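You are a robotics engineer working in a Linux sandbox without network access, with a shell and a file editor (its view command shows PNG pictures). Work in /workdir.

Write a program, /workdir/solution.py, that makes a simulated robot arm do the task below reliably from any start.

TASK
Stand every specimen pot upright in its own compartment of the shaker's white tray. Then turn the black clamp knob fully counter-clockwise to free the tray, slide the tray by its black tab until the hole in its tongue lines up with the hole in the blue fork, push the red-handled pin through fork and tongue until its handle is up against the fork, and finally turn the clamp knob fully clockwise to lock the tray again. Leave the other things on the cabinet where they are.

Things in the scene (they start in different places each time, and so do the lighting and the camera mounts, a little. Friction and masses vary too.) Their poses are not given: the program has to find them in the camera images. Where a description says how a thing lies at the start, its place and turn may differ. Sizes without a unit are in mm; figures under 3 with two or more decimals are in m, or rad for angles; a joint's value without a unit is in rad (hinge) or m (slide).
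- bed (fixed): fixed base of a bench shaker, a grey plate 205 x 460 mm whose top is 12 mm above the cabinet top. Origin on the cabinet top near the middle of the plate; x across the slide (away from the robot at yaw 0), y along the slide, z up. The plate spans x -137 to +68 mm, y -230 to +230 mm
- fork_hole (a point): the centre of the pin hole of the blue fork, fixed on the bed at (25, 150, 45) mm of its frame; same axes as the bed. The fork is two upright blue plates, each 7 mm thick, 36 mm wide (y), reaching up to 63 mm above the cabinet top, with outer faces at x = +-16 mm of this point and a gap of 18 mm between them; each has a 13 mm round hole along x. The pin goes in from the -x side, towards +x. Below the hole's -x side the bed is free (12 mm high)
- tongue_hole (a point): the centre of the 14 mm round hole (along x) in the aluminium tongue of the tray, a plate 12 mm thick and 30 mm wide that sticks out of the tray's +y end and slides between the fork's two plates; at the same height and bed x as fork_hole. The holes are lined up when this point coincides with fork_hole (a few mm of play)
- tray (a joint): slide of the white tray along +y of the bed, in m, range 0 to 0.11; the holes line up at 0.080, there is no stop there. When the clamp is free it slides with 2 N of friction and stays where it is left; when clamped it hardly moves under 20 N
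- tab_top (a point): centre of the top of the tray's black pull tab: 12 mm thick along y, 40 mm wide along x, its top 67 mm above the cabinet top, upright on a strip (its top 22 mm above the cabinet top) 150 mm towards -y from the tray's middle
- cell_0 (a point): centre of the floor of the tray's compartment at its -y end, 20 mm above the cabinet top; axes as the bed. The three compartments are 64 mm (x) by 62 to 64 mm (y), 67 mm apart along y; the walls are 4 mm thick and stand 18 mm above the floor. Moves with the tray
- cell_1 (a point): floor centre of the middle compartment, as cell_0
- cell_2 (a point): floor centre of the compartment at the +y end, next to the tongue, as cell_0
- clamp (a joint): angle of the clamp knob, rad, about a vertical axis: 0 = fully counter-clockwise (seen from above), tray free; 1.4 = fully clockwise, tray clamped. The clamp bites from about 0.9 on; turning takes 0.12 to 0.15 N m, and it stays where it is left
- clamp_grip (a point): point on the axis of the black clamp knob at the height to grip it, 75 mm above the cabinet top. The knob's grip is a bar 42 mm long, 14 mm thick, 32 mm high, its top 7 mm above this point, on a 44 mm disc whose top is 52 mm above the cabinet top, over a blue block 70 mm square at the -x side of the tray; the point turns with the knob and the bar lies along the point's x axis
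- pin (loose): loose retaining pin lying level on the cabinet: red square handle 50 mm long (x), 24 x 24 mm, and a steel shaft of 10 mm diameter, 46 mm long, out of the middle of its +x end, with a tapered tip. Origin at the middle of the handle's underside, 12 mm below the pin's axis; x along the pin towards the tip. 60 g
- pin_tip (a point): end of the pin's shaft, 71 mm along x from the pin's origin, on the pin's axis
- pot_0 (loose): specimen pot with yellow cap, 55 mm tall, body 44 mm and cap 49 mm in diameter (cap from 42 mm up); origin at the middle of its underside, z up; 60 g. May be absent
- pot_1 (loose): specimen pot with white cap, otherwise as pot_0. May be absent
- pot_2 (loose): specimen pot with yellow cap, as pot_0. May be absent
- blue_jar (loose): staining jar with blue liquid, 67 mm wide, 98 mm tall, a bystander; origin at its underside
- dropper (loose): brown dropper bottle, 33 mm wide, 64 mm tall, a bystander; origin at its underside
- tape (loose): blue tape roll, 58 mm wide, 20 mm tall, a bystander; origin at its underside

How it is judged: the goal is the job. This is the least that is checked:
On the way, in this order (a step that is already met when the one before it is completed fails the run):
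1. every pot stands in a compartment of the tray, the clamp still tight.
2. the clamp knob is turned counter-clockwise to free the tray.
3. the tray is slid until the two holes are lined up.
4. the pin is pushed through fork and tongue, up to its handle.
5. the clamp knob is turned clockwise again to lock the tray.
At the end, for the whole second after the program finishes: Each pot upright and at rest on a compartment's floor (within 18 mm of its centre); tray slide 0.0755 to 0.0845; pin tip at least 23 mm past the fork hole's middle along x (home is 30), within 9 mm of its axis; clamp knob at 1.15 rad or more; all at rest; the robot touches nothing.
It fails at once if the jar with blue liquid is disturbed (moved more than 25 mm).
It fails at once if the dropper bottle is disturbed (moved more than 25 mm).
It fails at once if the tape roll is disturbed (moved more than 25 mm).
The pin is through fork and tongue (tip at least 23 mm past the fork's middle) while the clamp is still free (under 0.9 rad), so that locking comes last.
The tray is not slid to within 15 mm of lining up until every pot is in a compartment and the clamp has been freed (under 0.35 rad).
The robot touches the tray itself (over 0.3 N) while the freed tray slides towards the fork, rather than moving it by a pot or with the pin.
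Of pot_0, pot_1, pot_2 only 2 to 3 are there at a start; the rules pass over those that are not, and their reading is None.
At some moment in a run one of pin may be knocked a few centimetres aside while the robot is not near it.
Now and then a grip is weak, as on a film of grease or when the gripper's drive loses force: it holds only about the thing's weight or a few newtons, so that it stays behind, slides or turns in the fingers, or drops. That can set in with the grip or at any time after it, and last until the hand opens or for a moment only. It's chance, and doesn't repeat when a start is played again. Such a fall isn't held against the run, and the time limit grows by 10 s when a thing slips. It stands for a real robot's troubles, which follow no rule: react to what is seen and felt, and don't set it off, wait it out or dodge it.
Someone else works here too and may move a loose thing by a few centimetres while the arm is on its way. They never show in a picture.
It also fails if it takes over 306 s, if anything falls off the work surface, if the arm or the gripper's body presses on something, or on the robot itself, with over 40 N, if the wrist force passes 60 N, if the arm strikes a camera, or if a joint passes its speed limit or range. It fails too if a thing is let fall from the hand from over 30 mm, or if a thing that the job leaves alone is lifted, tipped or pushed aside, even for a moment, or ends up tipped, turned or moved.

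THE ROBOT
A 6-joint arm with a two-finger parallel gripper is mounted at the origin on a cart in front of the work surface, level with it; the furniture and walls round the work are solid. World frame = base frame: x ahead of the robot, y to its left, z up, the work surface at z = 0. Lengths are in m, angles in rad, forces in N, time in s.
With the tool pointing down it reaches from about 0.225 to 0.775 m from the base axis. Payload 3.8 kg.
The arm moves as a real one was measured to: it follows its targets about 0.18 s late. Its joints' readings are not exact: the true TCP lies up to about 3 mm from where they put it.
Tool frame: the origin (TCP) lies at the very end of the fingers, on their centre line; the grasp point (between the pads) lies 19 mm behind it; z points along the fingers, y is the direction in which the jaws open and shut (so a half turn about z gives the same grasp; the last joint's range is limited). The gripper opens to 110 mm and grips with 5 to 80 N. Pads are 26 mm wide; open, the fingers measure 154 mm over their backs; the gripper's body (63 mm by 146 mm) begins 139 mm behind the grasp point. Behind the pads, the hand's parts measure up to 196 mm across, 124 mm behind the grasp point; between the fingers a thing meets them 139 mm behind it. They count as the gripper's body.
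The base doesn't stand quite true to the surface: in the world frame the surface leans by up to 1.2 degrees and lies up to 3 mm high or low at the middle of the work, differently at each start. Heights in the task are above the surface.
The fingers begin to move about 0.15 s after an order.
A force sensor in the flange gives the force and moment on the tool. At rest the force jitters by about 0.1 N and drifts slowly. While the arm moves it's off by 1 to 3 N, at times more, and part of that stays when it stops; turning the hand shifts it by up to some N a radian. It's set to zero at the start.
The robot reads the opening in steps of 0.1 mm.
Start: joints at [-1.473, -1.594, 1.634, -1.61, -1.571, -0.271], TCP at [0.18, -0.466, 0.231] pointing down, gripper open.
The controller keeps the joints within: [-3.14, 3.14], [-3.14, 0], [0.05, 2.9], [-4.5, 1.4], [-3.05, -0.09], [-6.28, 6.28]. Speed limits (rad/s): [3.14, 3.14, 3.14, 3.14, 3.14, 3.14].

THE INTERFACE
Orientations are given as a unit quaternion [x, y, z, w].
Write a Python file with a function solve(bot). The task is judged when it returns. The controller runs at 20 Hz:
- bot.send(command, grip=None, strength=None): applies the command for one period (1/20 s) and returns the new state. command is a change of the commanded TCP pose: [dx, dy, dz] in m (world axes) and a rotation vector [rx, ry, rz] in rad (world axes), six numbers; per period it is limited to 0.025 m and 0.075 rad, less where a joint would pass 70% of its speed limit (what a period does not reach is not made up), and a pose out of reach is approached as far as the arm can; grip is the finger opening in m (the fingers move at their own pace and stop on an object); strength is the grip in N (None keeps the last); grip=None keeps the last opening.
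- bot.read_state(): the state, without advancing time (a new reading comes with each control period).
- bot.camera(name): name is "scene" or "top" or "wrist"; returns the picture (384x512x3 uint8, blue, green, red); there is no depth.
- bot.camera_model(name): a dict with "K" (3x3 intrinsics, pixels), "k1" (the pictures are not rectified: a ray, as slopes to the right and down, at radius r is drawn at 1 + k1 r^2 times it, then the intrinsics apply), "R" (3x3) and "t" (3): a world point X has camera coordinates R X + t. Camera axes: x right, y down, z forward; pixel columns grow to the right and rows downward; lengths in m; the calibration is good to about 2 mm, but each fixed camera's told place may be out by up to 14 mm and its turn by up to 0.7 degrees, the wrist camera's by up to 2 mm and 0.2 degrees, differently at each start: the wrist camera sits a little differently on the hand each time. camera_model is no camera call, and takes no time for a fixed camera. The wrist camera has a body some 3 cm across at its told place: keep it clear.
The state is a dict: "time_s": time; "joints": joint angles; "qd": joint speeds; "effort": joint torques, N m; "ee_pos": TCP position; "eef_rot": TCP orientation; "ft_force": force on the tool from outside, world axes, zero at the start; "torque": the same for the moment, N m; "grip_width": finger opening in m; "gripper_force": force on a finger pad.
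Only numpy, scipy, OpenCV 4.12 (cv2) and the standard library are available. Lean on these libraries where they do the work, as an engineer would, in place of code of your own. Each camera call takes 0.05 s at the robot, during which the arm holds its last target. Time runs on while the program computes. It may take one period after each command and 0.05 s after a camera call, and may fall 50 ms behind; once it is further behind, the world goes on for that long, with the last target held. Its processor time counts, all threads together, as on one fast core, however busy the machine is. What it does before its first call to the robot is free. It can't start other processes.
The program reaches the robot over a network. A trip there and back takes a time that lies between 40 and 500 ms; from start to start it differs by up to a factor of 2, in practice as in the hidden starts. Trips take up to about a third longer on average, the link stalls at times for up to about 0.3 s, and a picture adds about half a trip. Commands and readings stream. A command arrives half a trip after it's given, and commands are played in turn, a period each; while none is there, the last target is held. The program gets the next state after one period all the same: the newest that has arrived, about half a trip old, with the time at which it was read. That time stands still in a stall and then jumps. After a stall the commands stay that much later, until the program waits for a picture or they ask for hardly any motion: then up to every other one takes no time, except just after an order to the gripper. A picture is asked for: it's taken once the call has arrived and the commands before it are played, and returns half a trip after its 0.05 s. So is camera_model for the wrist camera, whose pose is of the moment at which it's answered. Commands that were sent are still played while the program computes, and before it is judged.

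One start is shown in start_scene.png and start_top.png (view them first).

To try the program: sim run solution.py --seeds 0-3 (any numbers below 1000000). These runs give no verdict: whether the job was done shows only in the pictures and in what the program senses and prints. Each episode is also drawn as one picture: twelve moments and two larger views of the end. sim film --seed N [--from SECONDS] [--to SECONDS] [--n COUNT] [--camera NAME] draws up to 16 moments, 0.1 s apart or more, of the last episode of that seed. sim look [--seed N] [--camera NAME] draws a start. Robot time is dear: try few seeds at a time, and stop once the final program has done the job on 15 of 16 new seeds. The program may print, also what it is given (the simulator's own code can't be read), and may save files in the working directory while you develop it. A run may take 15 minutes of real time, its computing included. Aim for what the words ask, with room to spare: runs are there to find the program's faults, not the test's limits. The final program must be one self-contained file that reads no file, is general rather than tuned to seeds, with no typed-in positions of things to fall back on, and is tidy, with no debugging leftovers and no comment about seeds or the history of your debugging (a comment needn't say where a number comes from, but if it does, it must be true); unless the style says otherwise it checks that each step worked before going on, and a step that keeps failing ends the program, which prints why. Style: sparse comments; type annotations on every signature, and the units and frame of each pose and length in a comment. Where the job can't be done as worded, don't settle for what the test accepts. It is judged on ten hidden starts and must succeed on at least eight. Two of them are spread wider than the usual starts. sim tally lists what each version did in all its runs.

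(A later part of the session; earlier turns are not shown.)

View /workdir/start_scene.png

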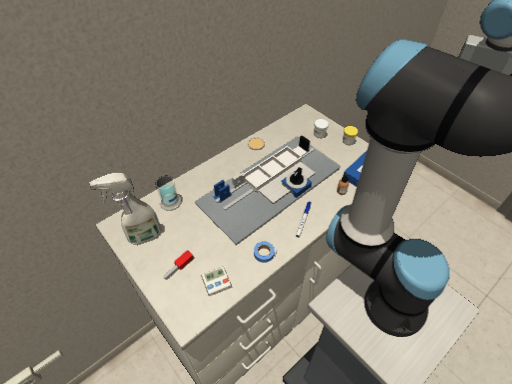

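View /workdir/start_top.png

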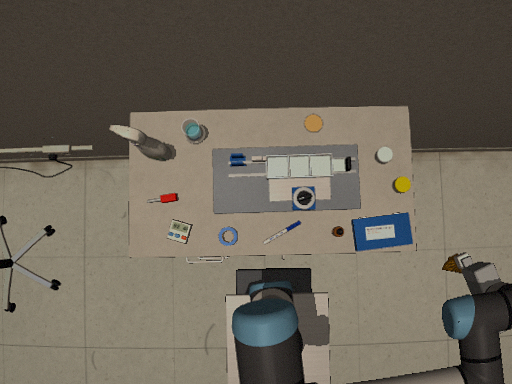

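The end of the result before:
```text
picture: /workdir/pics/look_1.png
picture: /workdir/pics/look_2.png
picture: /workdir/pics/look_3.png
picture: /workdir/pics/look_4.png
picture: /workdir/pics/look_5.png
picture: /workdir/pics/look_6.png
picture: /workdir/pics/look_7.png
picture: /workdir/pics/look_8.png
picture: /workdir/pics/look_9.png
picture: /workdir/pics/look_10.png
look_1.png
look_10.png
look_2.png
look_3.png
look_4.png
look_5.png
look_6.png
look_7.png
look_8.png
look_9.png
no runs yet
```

```bash
cd /workdir; python3 -c "
import cv2,numpy as np
ims=[cv2.imread(f'pics/look_{i}.png') for i in range(1,9)]
print(ims[0].shape)
ims=[cv2.resize(i[70:290,90:450],None,fx=2,fy=2,interpolation=cv2.INTER_CUBIC) for i in ims]
cv2.imwrite('m.png',np.vstack([np.hstack(ims[i:i+2]) for i in range(0,8,2)]))"
```

View /workdir/m.png

View /workdir/pics/look_9.png

View /workdir/pics/look_10.png

```text
(384, 512, 3)
```

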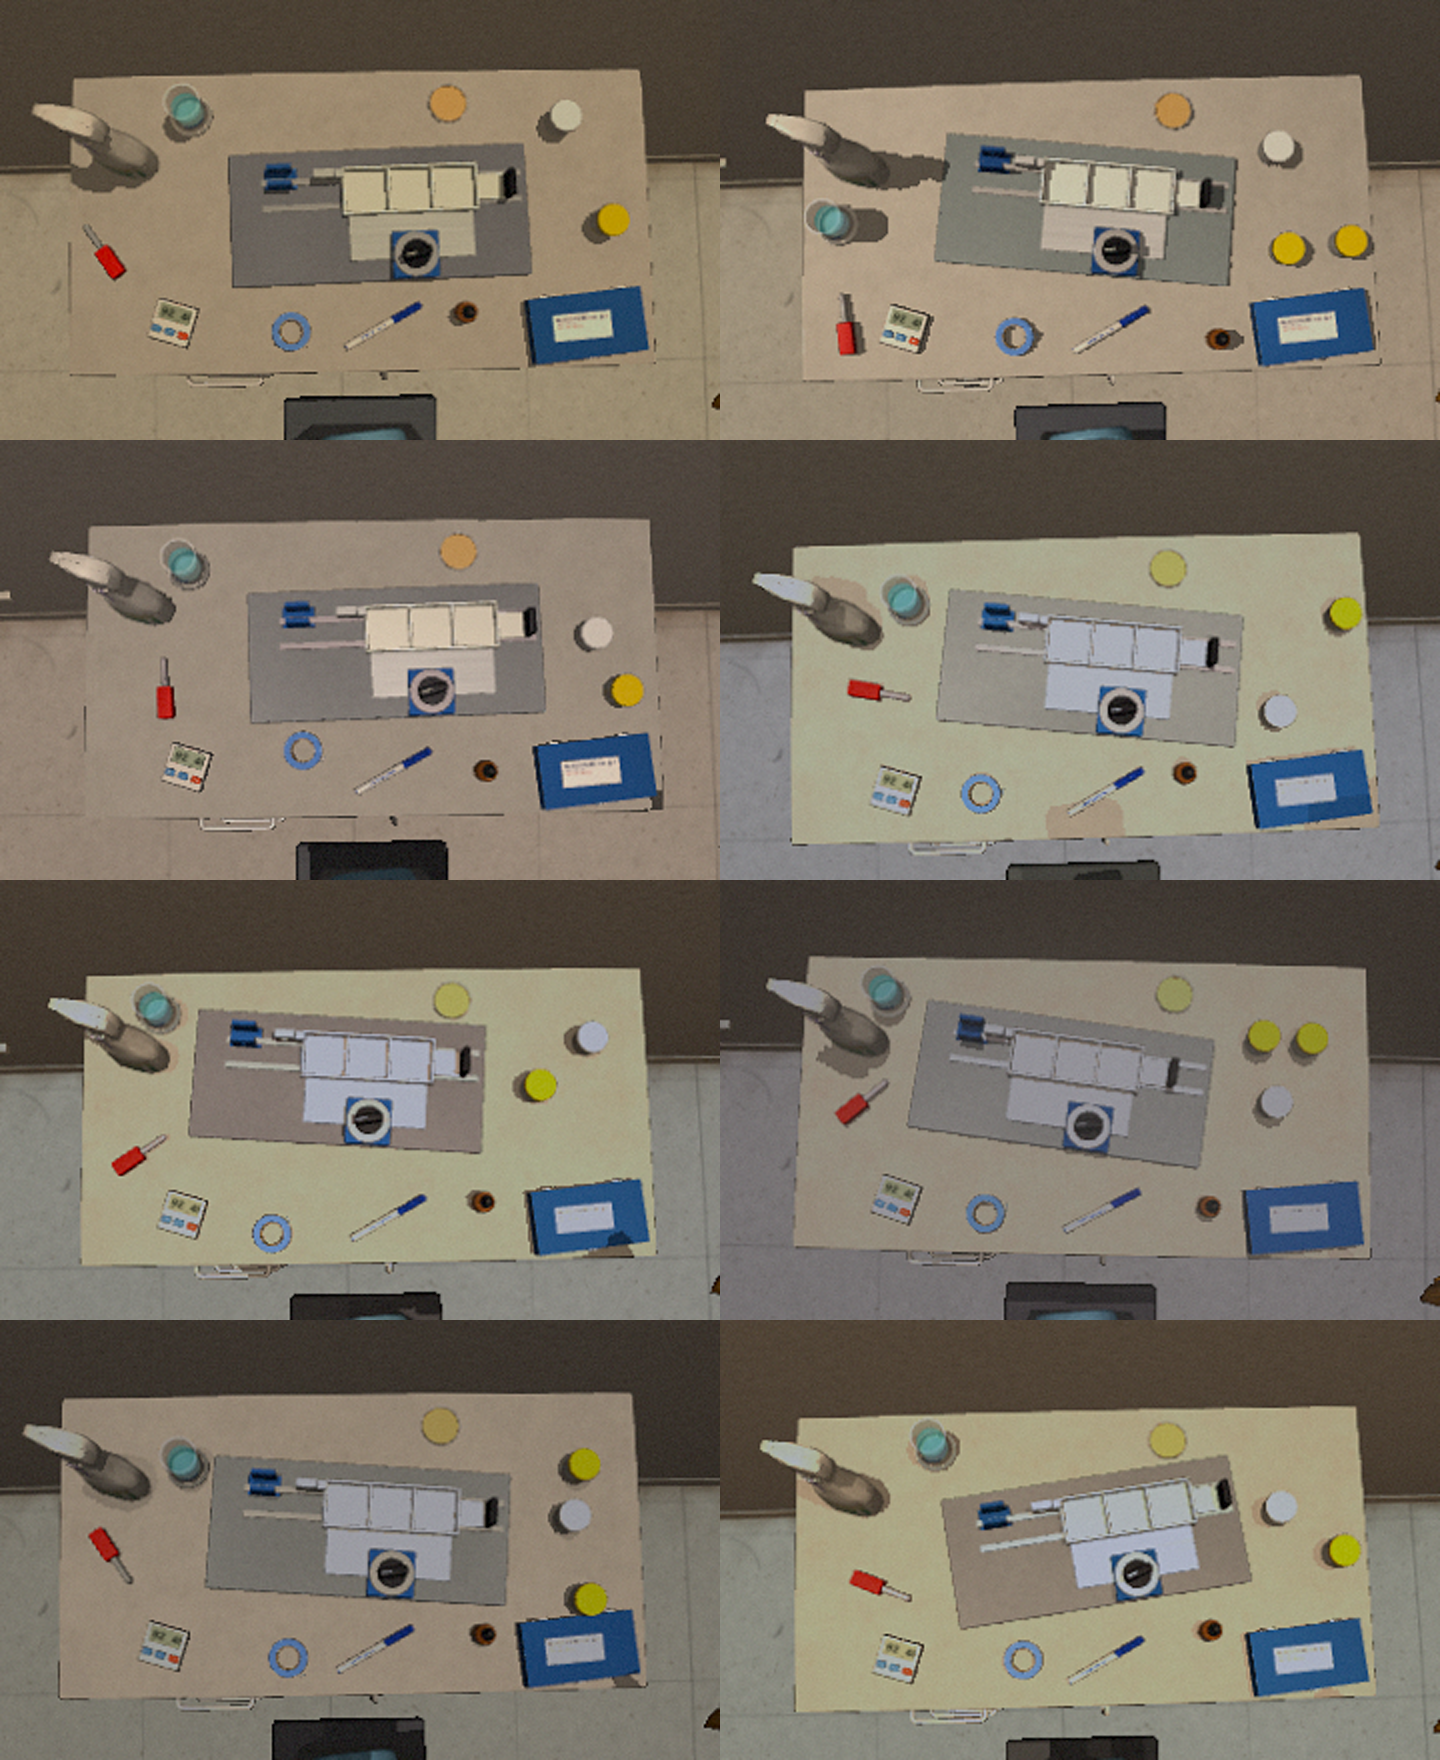

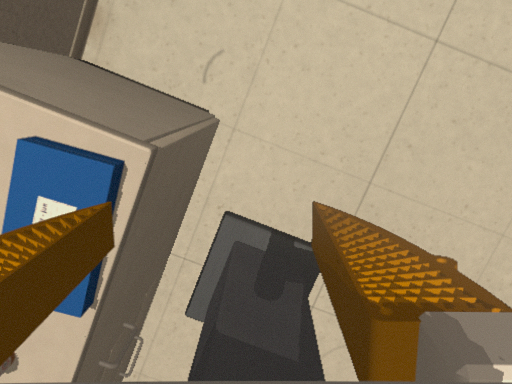

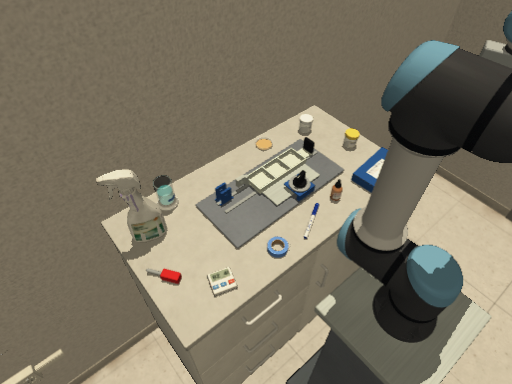

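```bash
cd /workdir; mkdir -p dev; cat > dev/p0.py <<'E'
import numpy as np, time
from scipy.spatial.transform import Rotation as Ro
np.set_printoptions(precision=4,suppress=True)
def solve(bot):
    s=bot.read_state(); print(s)
    for n in ['scene','top','wrist']:
        m=bot.camera_model(n); print(n,m); R=np.array(m['R']);t=np.array(m['t']);print('pos',-R.T@t)
    Rt=Ro.from_quat(s['eef_rot']).as_matrix()
    print(Rt); print('cam in tool',Rt.T@(-R.T@t-s['ee_pos'])); print(Rt.T@R.T)
    print(bot.read_state()['time_s'])
E
sim run dev/p0.py --seeds 1
```

```text
seed 1: ran (1.36 s)
  peaks (forces smoothed over 0.04 s; joint_speed as a share of its limit): {'wrist_N': 0.03, 'joint_speed': 0.0}
  printed:
    {'time_s': 0.0, 'joints': array([-1.4733, -1.5943,  1.6338, -1.6103, -1.5708, -0.2713]), 'qd': array([-0.0007,  0.0001, -0.0013,  0.0001,  0.0021,  0.0017]), 'effort': array([  0.4256, -23.5147, -24.5418,  -2.8428,   0.0833,   0.03  ]), 'ee_pos': array([ 0.1803, -0.4664,  0.2311]), 'eef_rot': array([ 0.5655,  0.8248, -0.    , -0.    ]), 'ft_force': array([0., 0., 0.]), 'torque': array([0.0118, 0.0079, 0.0044]), 'gripper_force': 0.0, 'grip_width': 0.110538}
    scene {'K': array([[364.9407,   0.    , 254.195 ],
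           [  0.    , 364.9407, 185.3953],
           [  0.    ,   0.    ,   1.    ]]), 'k1': -0.01690274187755252, 'R': array([[-0.6354, -0.7722,  0.0037],
           [-0.588 ,  0.4808, -0.6505],
           [ 0.5005, -0.4155, -0.7595]]), 't': array([0.3756, 0.3146, 0.8959])}
    pos [-0.0248  0.511   0.8837]
    top {'K': array([[448.7919,   0.    , 262.2187],
           [  0.    , 448.7919, 187.7369],
           [  0.    ,   0.    ,   1.    ]]), 'k1': -0.1245819051380615, 'R': array([[-0.0189, -0.9998,  0.001 ],
           [-0.997 ,  0.0188, -0.0747],
           [ 0.0746, -0.0025, -0.9972]]), 't': array([0.0617, 0.4659, 1.343 ])}
    pos [0.3654 0.0562 1.374 ]
    wrist {'K': array([[414.8074,   0.    , 258.6558],
           [  0.    , 414.8074, 183.336 ],
           [  0.    ,   0.    ,   1.    ]]), 'k1': 0.02873241465397354, 'R': array([[-0.9328, -0.3604,  0.0001],
           [-0.3524,  0.9121,  0.2098],
           [-0.0757,  0.1956, -0.9777]]), 't': array([-0.0258,  0.4617,  0.5622])}
    pos [ 0.1812 -0.5404  0.4529]
    [[-0.3605  0.9328 -0.    ]
     [ 0.9328  0.3605 -0.    ]
     [-0.     -0.     -1.    ]]
    cam in tool [-0.0693 -0.0258 -0.2218]
    [[ 0.0001  0.9777  0.2098]
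     [-1.      0.0001 -0.0001]
     [-0.0001 -0.2098  0.9777]]
    0.025
1 run
```

```bash
cd /workdir; mkdir -p data; cat > dev/p1.py <<'E'
import numpy as np, time, pickle, os
from scipy.spatial.transform import Rotation as Ro
np.set_printoptions(precision=4,suppress=True)
def down(yaw): return Ro.from_euler('z',yaw)*Ro.from_euler('x',np.pi)
class Arm:
    def __init__(s,bot):
        s.bot=bot; s.s=bot.read_state(); s.p=np.array(s.s['ee_pos']); s.R=Ro.from_quat(s.s['eef_rot']); s.log=[]
    def step(s,p,R,**k):
        s.s=s.bot.send(np.r_[p-s.p,(R*s.R.inv()).as_rotvec()],**k); s.p=np.array(p); s.R=R; s.log.append((s.p,R.as_quat(),s.s))
    def move(s,p,R,v=.25,w=.9):
        p=np.array(p,float);p0=s.p.copy();R0=s.R;rv=(R*R0.inv()).as_rotvec()
        T=max(1.5*np.linalg.norm(p-p0)/v,1.5*np.linalg.norm(rv)/w,.5);n=int(T*20)
        for i in range(1,n+1):
            u=i/n;u=u*u*(3-2*u);s.step(p0+u*(p-p0),Ro.from_rotvec(u*rv)*R0)
    def wait(s,n,**k):
        for i in range(n): s.step(s.p,s.R,**k)
def solve(bot):
    a=Arm(bot);out=[]
    def snap(n):
        im=bot.camera(n);m=bot.camera_model(n);a.wait(1);out.append(dict(n=n,im=im,m=m,s=a.s,p=a.p,q=a.R.as_quat()))
        print(n,a.s['time_s'],a.p,a.s['ee_pos']-a.p,(Ro.from_quat(a.s['eef_rot'])*a.R.inv()).as_rotvec(),a.s['ft_force'])
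    snap('top');snap('scene')
    P=np.pi
    for x,y,z,yaw in [(.45,-.3,.23,P),(.47,-.3,.12,P),(.47,-.1,.23,P),(.47,.1,.23,P),(.5,.15,.12,P),(.47,-.05,.13,P),(.47,-.05,.13,P/2),(.5,-.05,.13,0),(.5,.15,.12,0),(.45,.1,.25,0),(.38,.33,.25,0),(.38,.38,.15,0)]:
        a.move([x,y,z],down(yaw));a.wait(12);snap('wrist')
    snap('scene');snap('top')
    a.wait(25,grip=.03);snap('wrist');snap('scene')
    a.wait(25,grip=.0);snap('wrist')
    pickle.dump((out,a.log),open(f'/workdir/data/e{len(os.listdir("/workdir/data"))}.pkl','wb'))
E
sim run dev/p1.py --seeds 6; ls data
```

```text
seed 6: ran (32.02 s)
  peaks (forces smoothed over 0.04 s; joint_speed as a share of its limit): {'wrist_N': 1.37, 'joint_speed': 0.29}; upsets: ['pin knocked at 8.0 s']
  printed:
    top 0.1667 [ 0.1803 -0.4664  0.2311] [0. 0. 0.] [0. 0. 0.] [0.0579 0.2304 0.077 ]
    scene 0.3583 [ 0.1803 -0.4664  0.2311] [0. 0. 0.] [0. 0. 0.] [-0.0748 -0.0131 -0.0285]
    wrist 3.225 [ 0.45 -0.3   0.23] [-0. -0.  0.] [-0.  0. -0.] [-4.9259 -1.0918  0.3213]
    wrist 4.7167 [ 0.47 -0.3   0.12] [-0.  0.  0.] [0. 0. 0.] [-4.7842 -1.1326  0.3092]
    wrist 6.925 [ 0.47 -0.1   0.23] [-0. -0. -0.] [0. 0. 0.] [-5.1214 -1.2832 -0.0769]
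    wrist 8.9833 [0.47 0.1  0.23] [ 0. -0.  0.] [-0. -0.  0.] [-5.1315 -1.007   0.4096]
    wrist 10.5417 [0.5  0.15 0.12] [-0. -0.  0.] [-0. -0. -0.] [-5.0145 -0.782   0.671 ]
    wrist 12.6 [ 0.47 -0.05  0.13] [0. 0. 0.] [-0. -0.  0.] [-5.1075 -0.7475  0.2236]
    wrist 16.0583 [ 0.47 -0.05  0.13] [-0. -0.  0.] [-0. -0.  0.] [ 1.5668 -0.4887  0.1187]
    wrist 19.5333 [ 0.5  -0.05  0.13] [0. 0. 0.] [-0. -0.  0.] [ 0.9327 -6.5755  0.1083]
    wrist 21.5917 [0.5  0.15 0.12] [ 0. -0. -0.] [-0. -0.  0.] [ 1.2042 -7.1407  0.0985]
    wrist 23.3 [0.45 0.1  0.25] [ 0.  0. -0.] [ 0. -0.  0.] [ 1.039  -6.5631  0.1368]
    wrist 25.5583 [0.38 0.33 0.25] [ 0.  0. -0.] [-0. -0.  0.] [ 1.4623 -7.1023  0.5265]
    wrist 27.0583 [0.38 0.38 0.15] [ 0. -0.  0.] [-0.  0.  0.] [ 1.1357 -6.7783  0.4655]
    scene 27.25 [0.38 0.38 0.15] [-0. -0. -0.] [-0.  0. -0.] [ 1.2238 -6.8842  0.63  ]
    top 27.45 [0.38 0.38 0.15] [-0. -0. -0.] [-0.  0. -0.] [ 1.2324 -6.852   0.5496]
    wrist 28.9583 [0.38 0.38 0.15] [-0. -0. -0.] [-0.  0. -0.] [ 1.1689 -6.6667  0.0245]
    scene 29.15 [0.38 0.38 0.15] [-0. -0. -0.] [-0.  0. -0.] [ 1.0285 -7.0337  0.4964]
    wrist 30.6583 [0.38 0.38 0.15] [ 0. -0. -0.] [-0. -0. -0.] [ 1.344  -6.971   0.2999]
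seed 6 drawn, picture: /workdir/pics/film_2_6.png
1 run
e0.pkl
```

```bash
cd /workdir; python3 -c "
import cv2,numpy as np,pickle
o,l=pickle.load(open('data/e0.pkl','rb'))
ims=[x['im'] for x in o[2:]]+[o[0]['im']]
cv2.imwrite('m.png',np.vstack([np.hstack(ims[i:i+3]) for i in range(0,9,3)]))
cv2.imwrite('m2.png',np.vstack([np.hstack(ims[i:i+3]) for i in range(9,18,3)]))"
```

View /workdir/m.png

View /workdir/m2.png

View /workdir/pics/film_2_6.png

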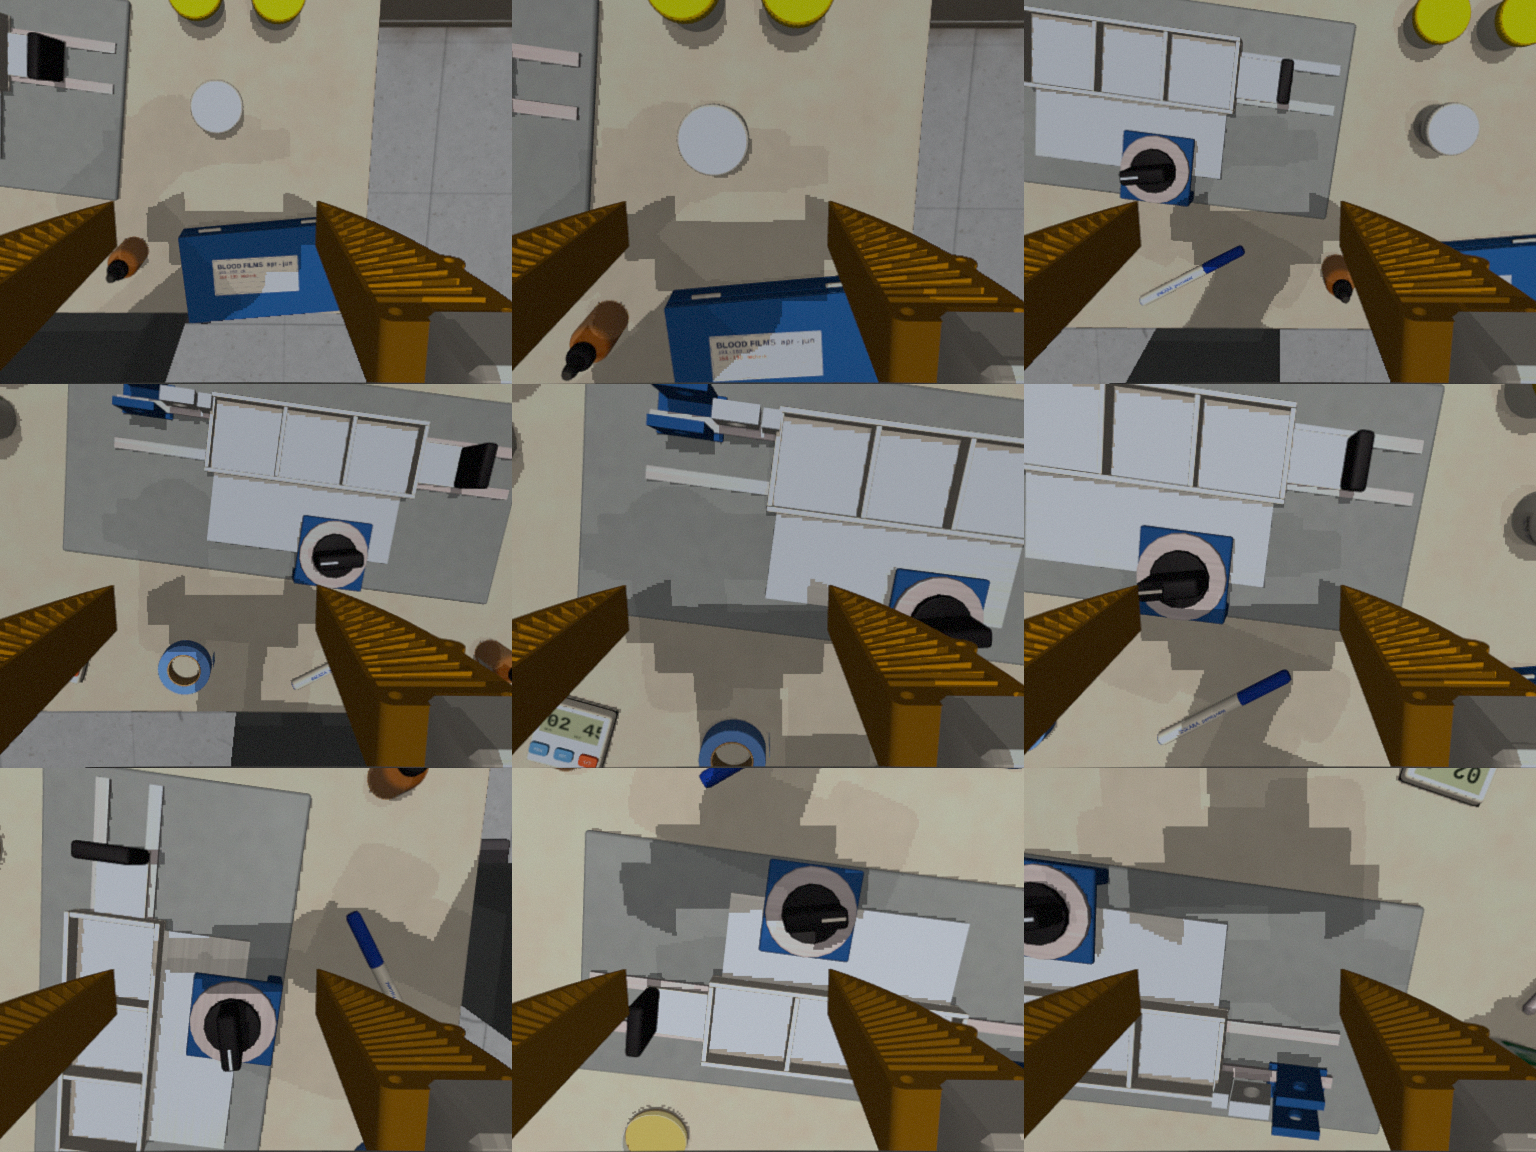

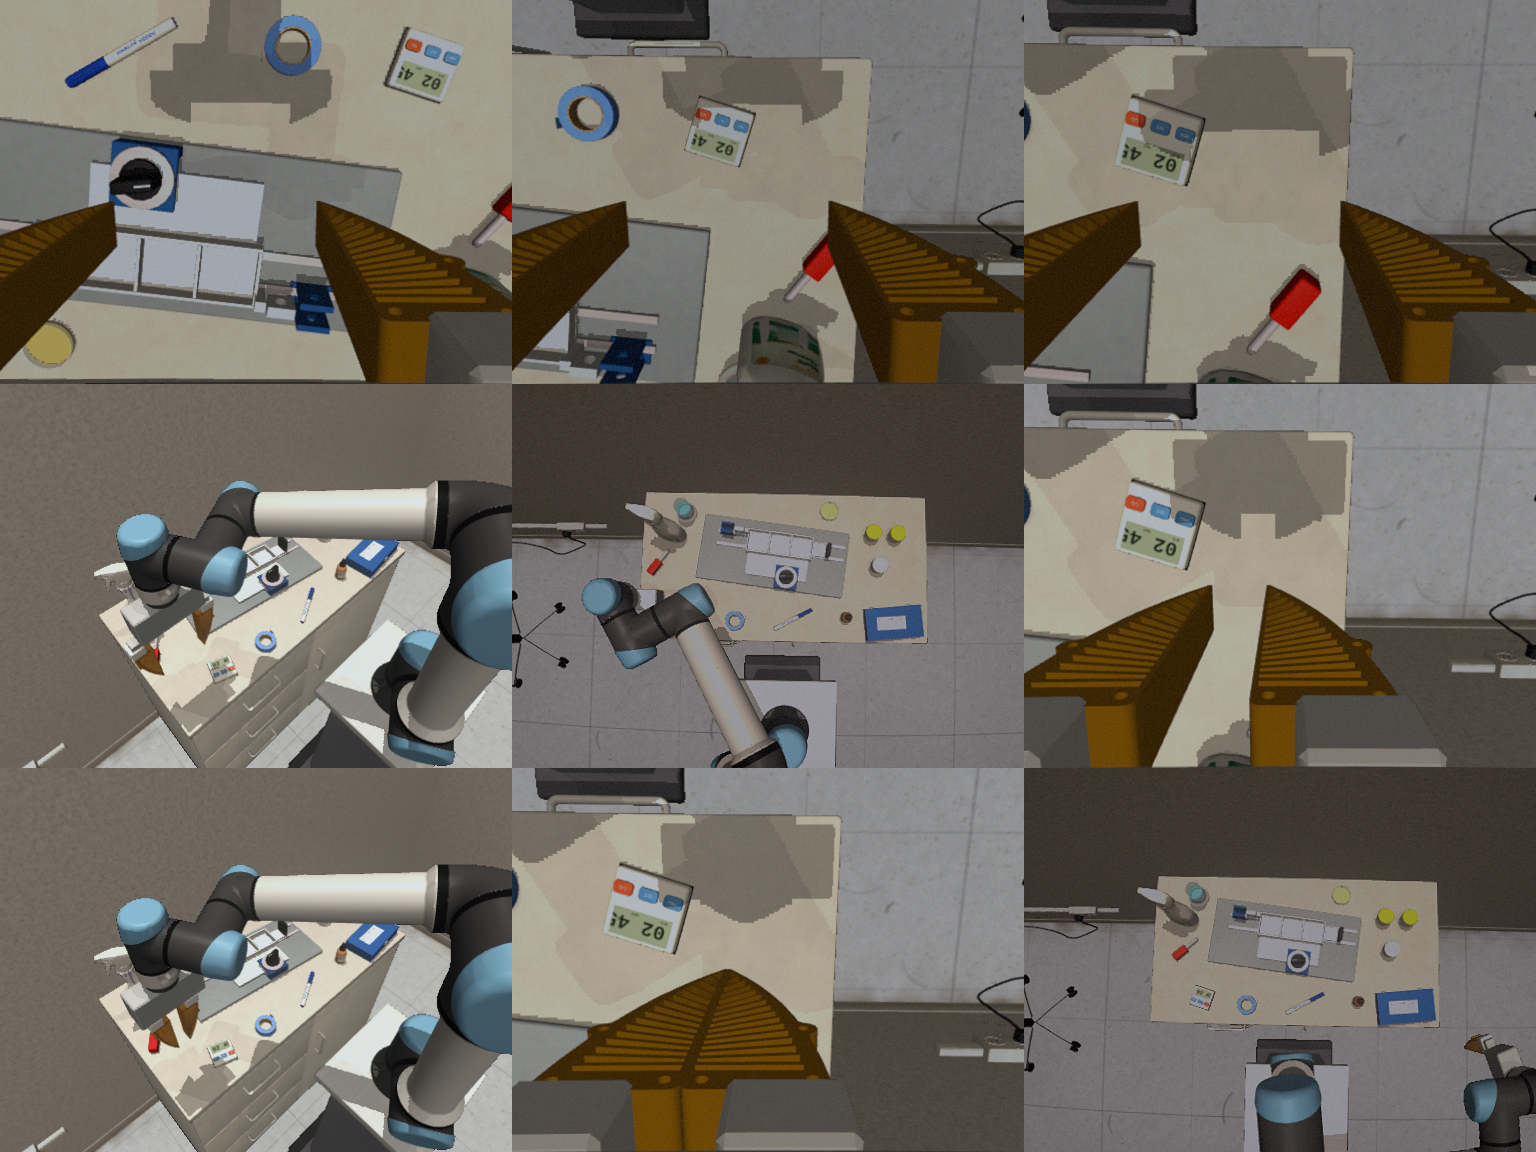

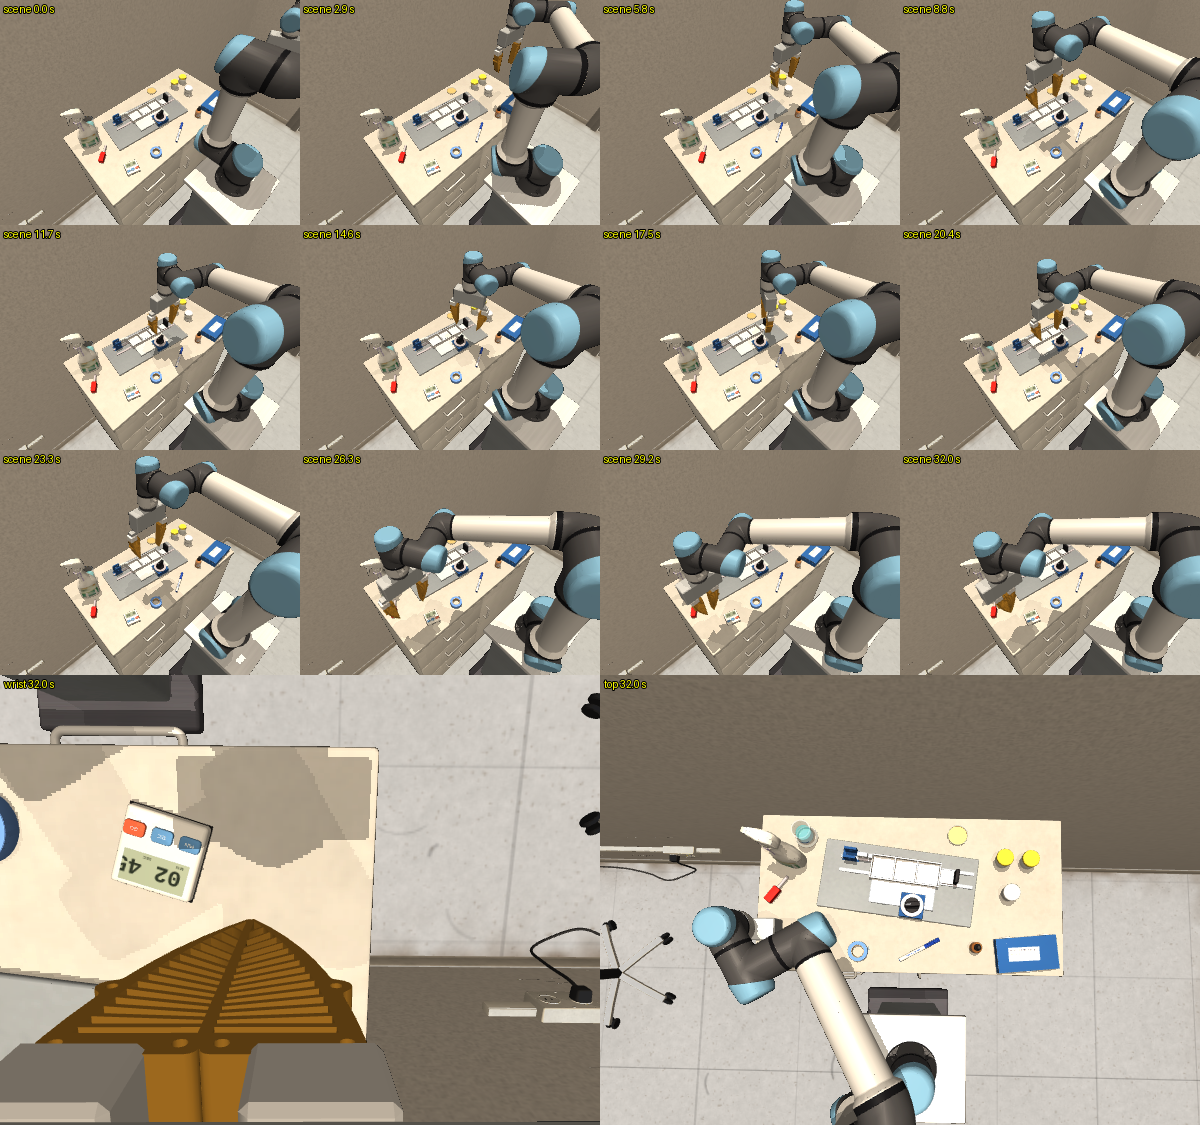

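```bash
cd /workdir; cat > dev/u.py <<'E'
import cv2,numpy as np,pickle
from scipy.spatial.transform import Rotation as Ro
np.set_printoptions(precision=4,suppress=True,linewidth=150)
def proj(m,X):
    c=np.asarray(X,float)@m['R'].T+m['t'];s=c[...,:2]/c[...,2:];s=s*(1+m['k1']*(s**2).sum(-1,keepdims=True))
    return s*np.diag(m['K'])[:2]+m['K'][:2,2]
def ray(m,uv):
    d=(np.array(uv,float)-m['K'][:2,2])/np.diag(m['K'])[:2];s=d.copy()
    for i in range(20): s=d/(1+m['k1']*(s**2).sum())
    r=m['R'].T@np.r_[s,1];return -m['R'].T@m['t'],r/np.linalg.norm(r)
def onz(m,uv,z):
    o,r=ray(m,uv);return o+r*(z-o[2])/r[2]
def tri(l):
    A=0;b=0
    for m,uv in l:
        o,r=ray(m,uv);P=np.eye(3)-np.outer(r,r);A=A+P;b=b+P@o
    return np.linalg.solve(A,b)
E
python3 -c "
import sys;sys.path.insert(0,'dev')
from u import *
o,l=pickle.load(open('data/e0.pkl','rb'))
def z(i,x,y,w=190,h=130,f=4): return cv2.convertScaleAbs(cv2.resize(o[i]['im'][y:y+h,x:x+w],None,fx=f,fy=f,interpolation=cv2.INTER_CUBIC),alpha=1.35)
cv2.imwrite('m.png',np.vstack([np.hstack([z(10,150,250),z(6,110,0)]),np.hstack([z(9,210,80),z(8,140,190)]),np.hstack([z(7,230,10),z(5,90,0)])]))
print('head',tri([(o[0]['m'],(115,126)),(o[1]['m'],(98,181))]))
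cv2.imwrite('m2.png',np.vstack([np.hstack([z(0,100,100),z(1,70,150)]),np.hstack([z(0,280,110),z(1,220,90)])]))
print(o[0]['m'],o[1]['m'])
"
```

View /workdir/m.png

View /workdir/m2.png

```text
head [0.6093 0.4219 0.3061]
{'K': array([[448.7919,   0.    , 262.2187],
       [  0.    , 448.7919, 187.7369],
       [  0.    ,   0.    ,   1.    ]]), 'k1': -0.1245819051380615, 'R': array([[ 0.0269, -0.9996, -0.0017],
       [-0.9949, -0.0266, -0.0976],
       [ 0.0976,  0.0043, -0.9952]]), 't': array([0.0219, 0.4842, 1.3677])} {'K': array([[364.9407,   0.    , 254.195 ],
       [  0.    , 364.9407, 185.3953],
       [  0.    ,   0.    ,   1.    ]]), 'k1': -0.01690274187755252, 'R': array([[-0.6631, -0.7484, -0.0114],
       [-0.5617,  0.5077, -0.6532],
       [ 0.4947, -0.4268, -0.7571]]), 't': array([0.3827, 0.3194, 0.9291])}
```

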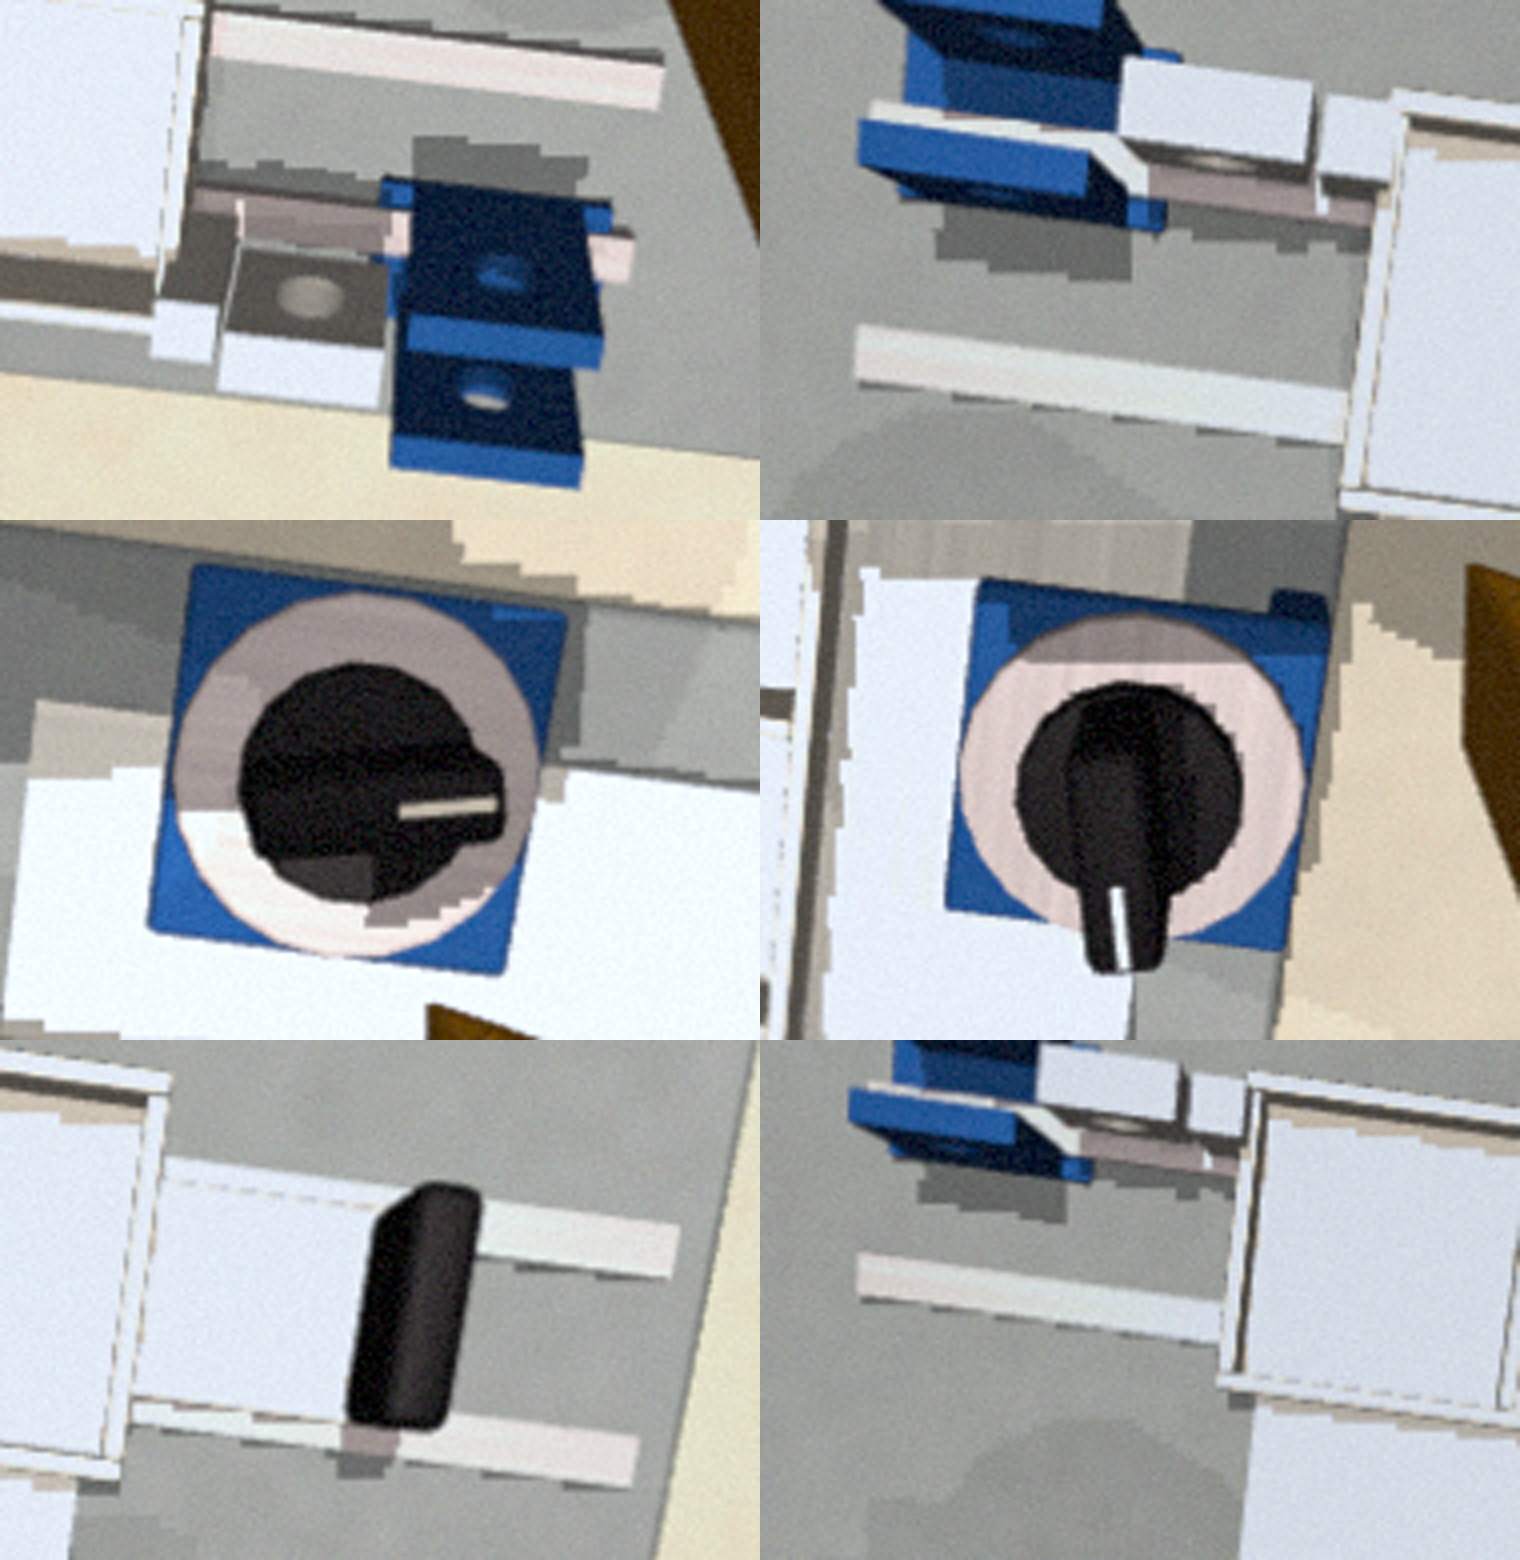

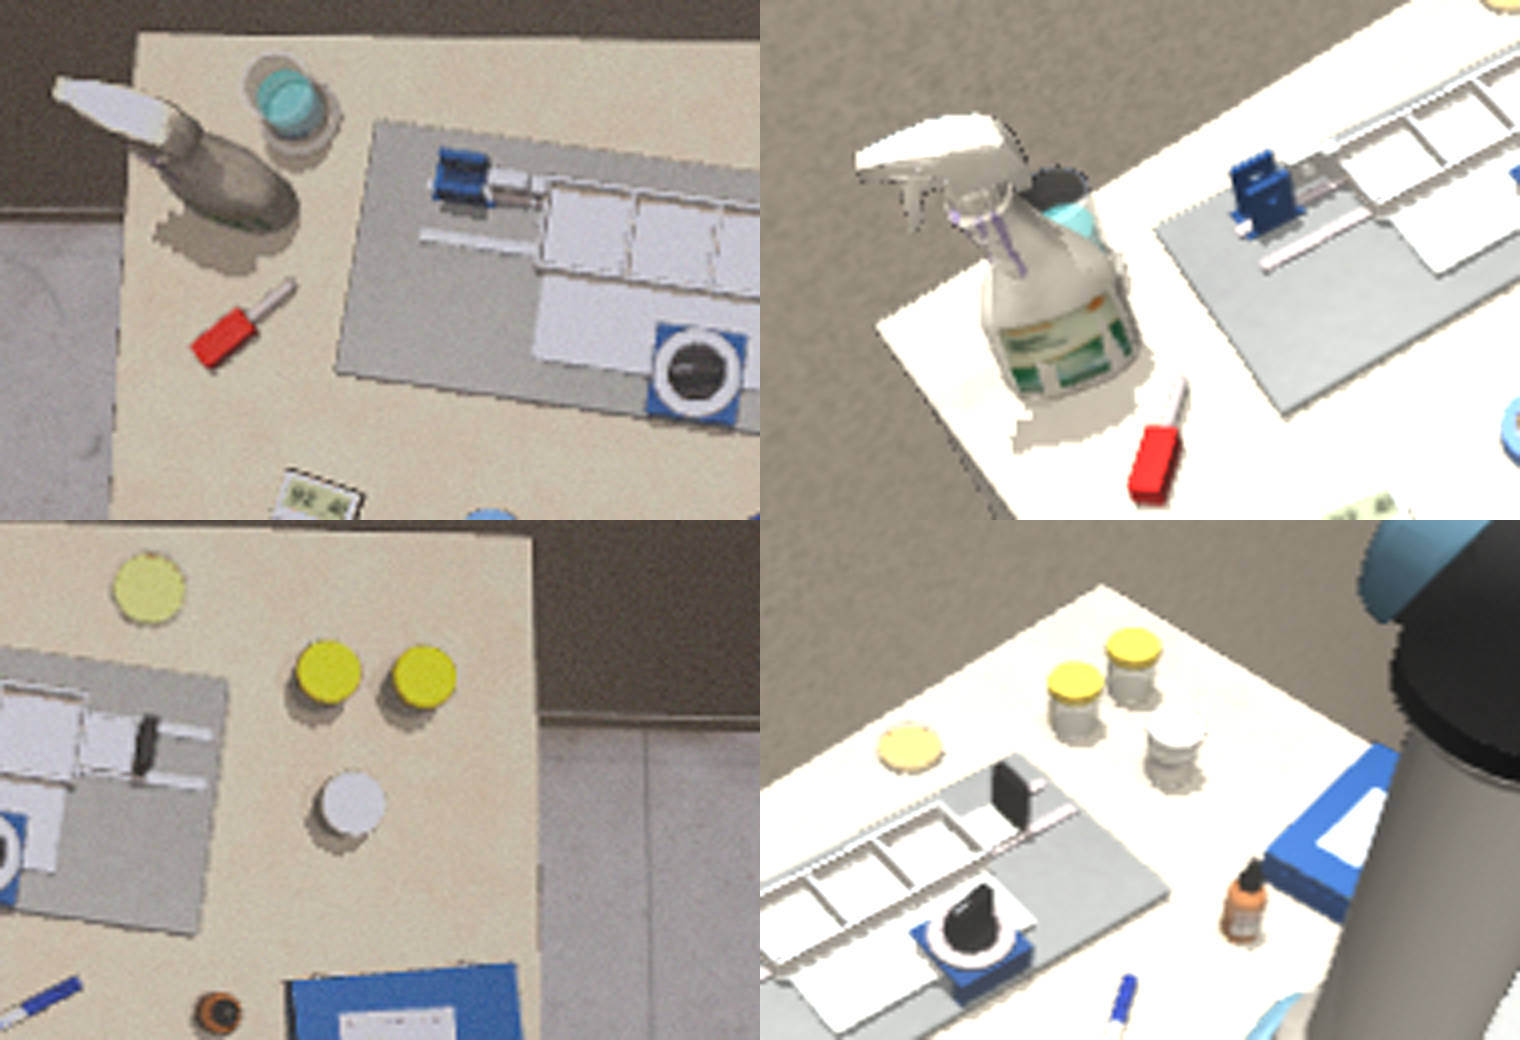

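```bash
cd /workdir; mkdir -p tops; cat > dev/p2.py <<'E'
import pickle,os
def solve(bot):
    o=[dict(im=bot.camera(n),m=bot.camera_model(n)) for n in ['top','scene']]
    pickle.dump(o,open(f'/workdir/tops/t{o[0]["m"]["t"][0]:.6f}.pkl','wb'));print(f'{o[0]["m"]["t"][0]:.6f}')
E
sim run dev/p2.py --seeds 10-33 | grep -E "^seed.*ran|^    " | paste - - ; python3 -c "
import sys,glob,os;sys.path.insert(0,'dev')
from u import *
fs=sorted(glob.glob('tops/*'),key=os.path.getmtime)
X,Y=np.meshgrid(np.arange(.78,.22,-.0025),np.arange(.55,-.55,-.0025),indexing='ij')
ims=[]
for f in fs:
    o=pickle.load(open(f,'rb'))[0];uv=proj(o['m'],np.stack([X,Y,0*X],-1)).astype('f4')
    ims.append(cv2.remap(o['im'],uv,None,cv2.INTER_LINEAR))
cv2.imwrite('m.png',np.vstack([np.hstack(ims[i:i+4]) for i in range(0,24,4)]))
"
```

View /workdir/m.png

```text
seed 10: ran (1.74 s)	    0.044720
seed 11: ran (1.69 s)	    0.044065
seed 12: ran (1.73 s)	    0.037669
seed 13: ran (1.59 s)	    0.072648
seed 14: ran (1.67 s)	    0.069107
seed 15: ran (1.59 s)	    0.061303
seed 16: ran (1.65 s)	    0.043616
seed 17: ran (1.61 s)	    0.067906
seed 18: ran (1.62 s)	    0.071100
seed 19: ran (1.72 s)	    0.063562
seed 20: ran (1.72 s)	    0.025616
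seed 21: ran (1.69 s)	    0.034155
seed 22: ran (1.66 s)	    0.041902
seed 23: ran (1.69 s)	    0.010245
seed 24: ran (1.62 s)	    0.072023
seed 25: ran (1.58 s)	    0.016763
seed 26: ran (1.62 s)	    0.053371
seed 27: ran (1.75 s)	    0.011636
seed 28: ran (1.59 s)	    0.048631
seed 29: ran (1.74 s)	    0.044754
seed 30: ran (1.66 s)	    0.035374
seed 31: ran (1.6 s)	    0.040252
seed 32: ran (1.68 s)	    0.061744
seed 33: ran (1.59 s)	    0.065950
```

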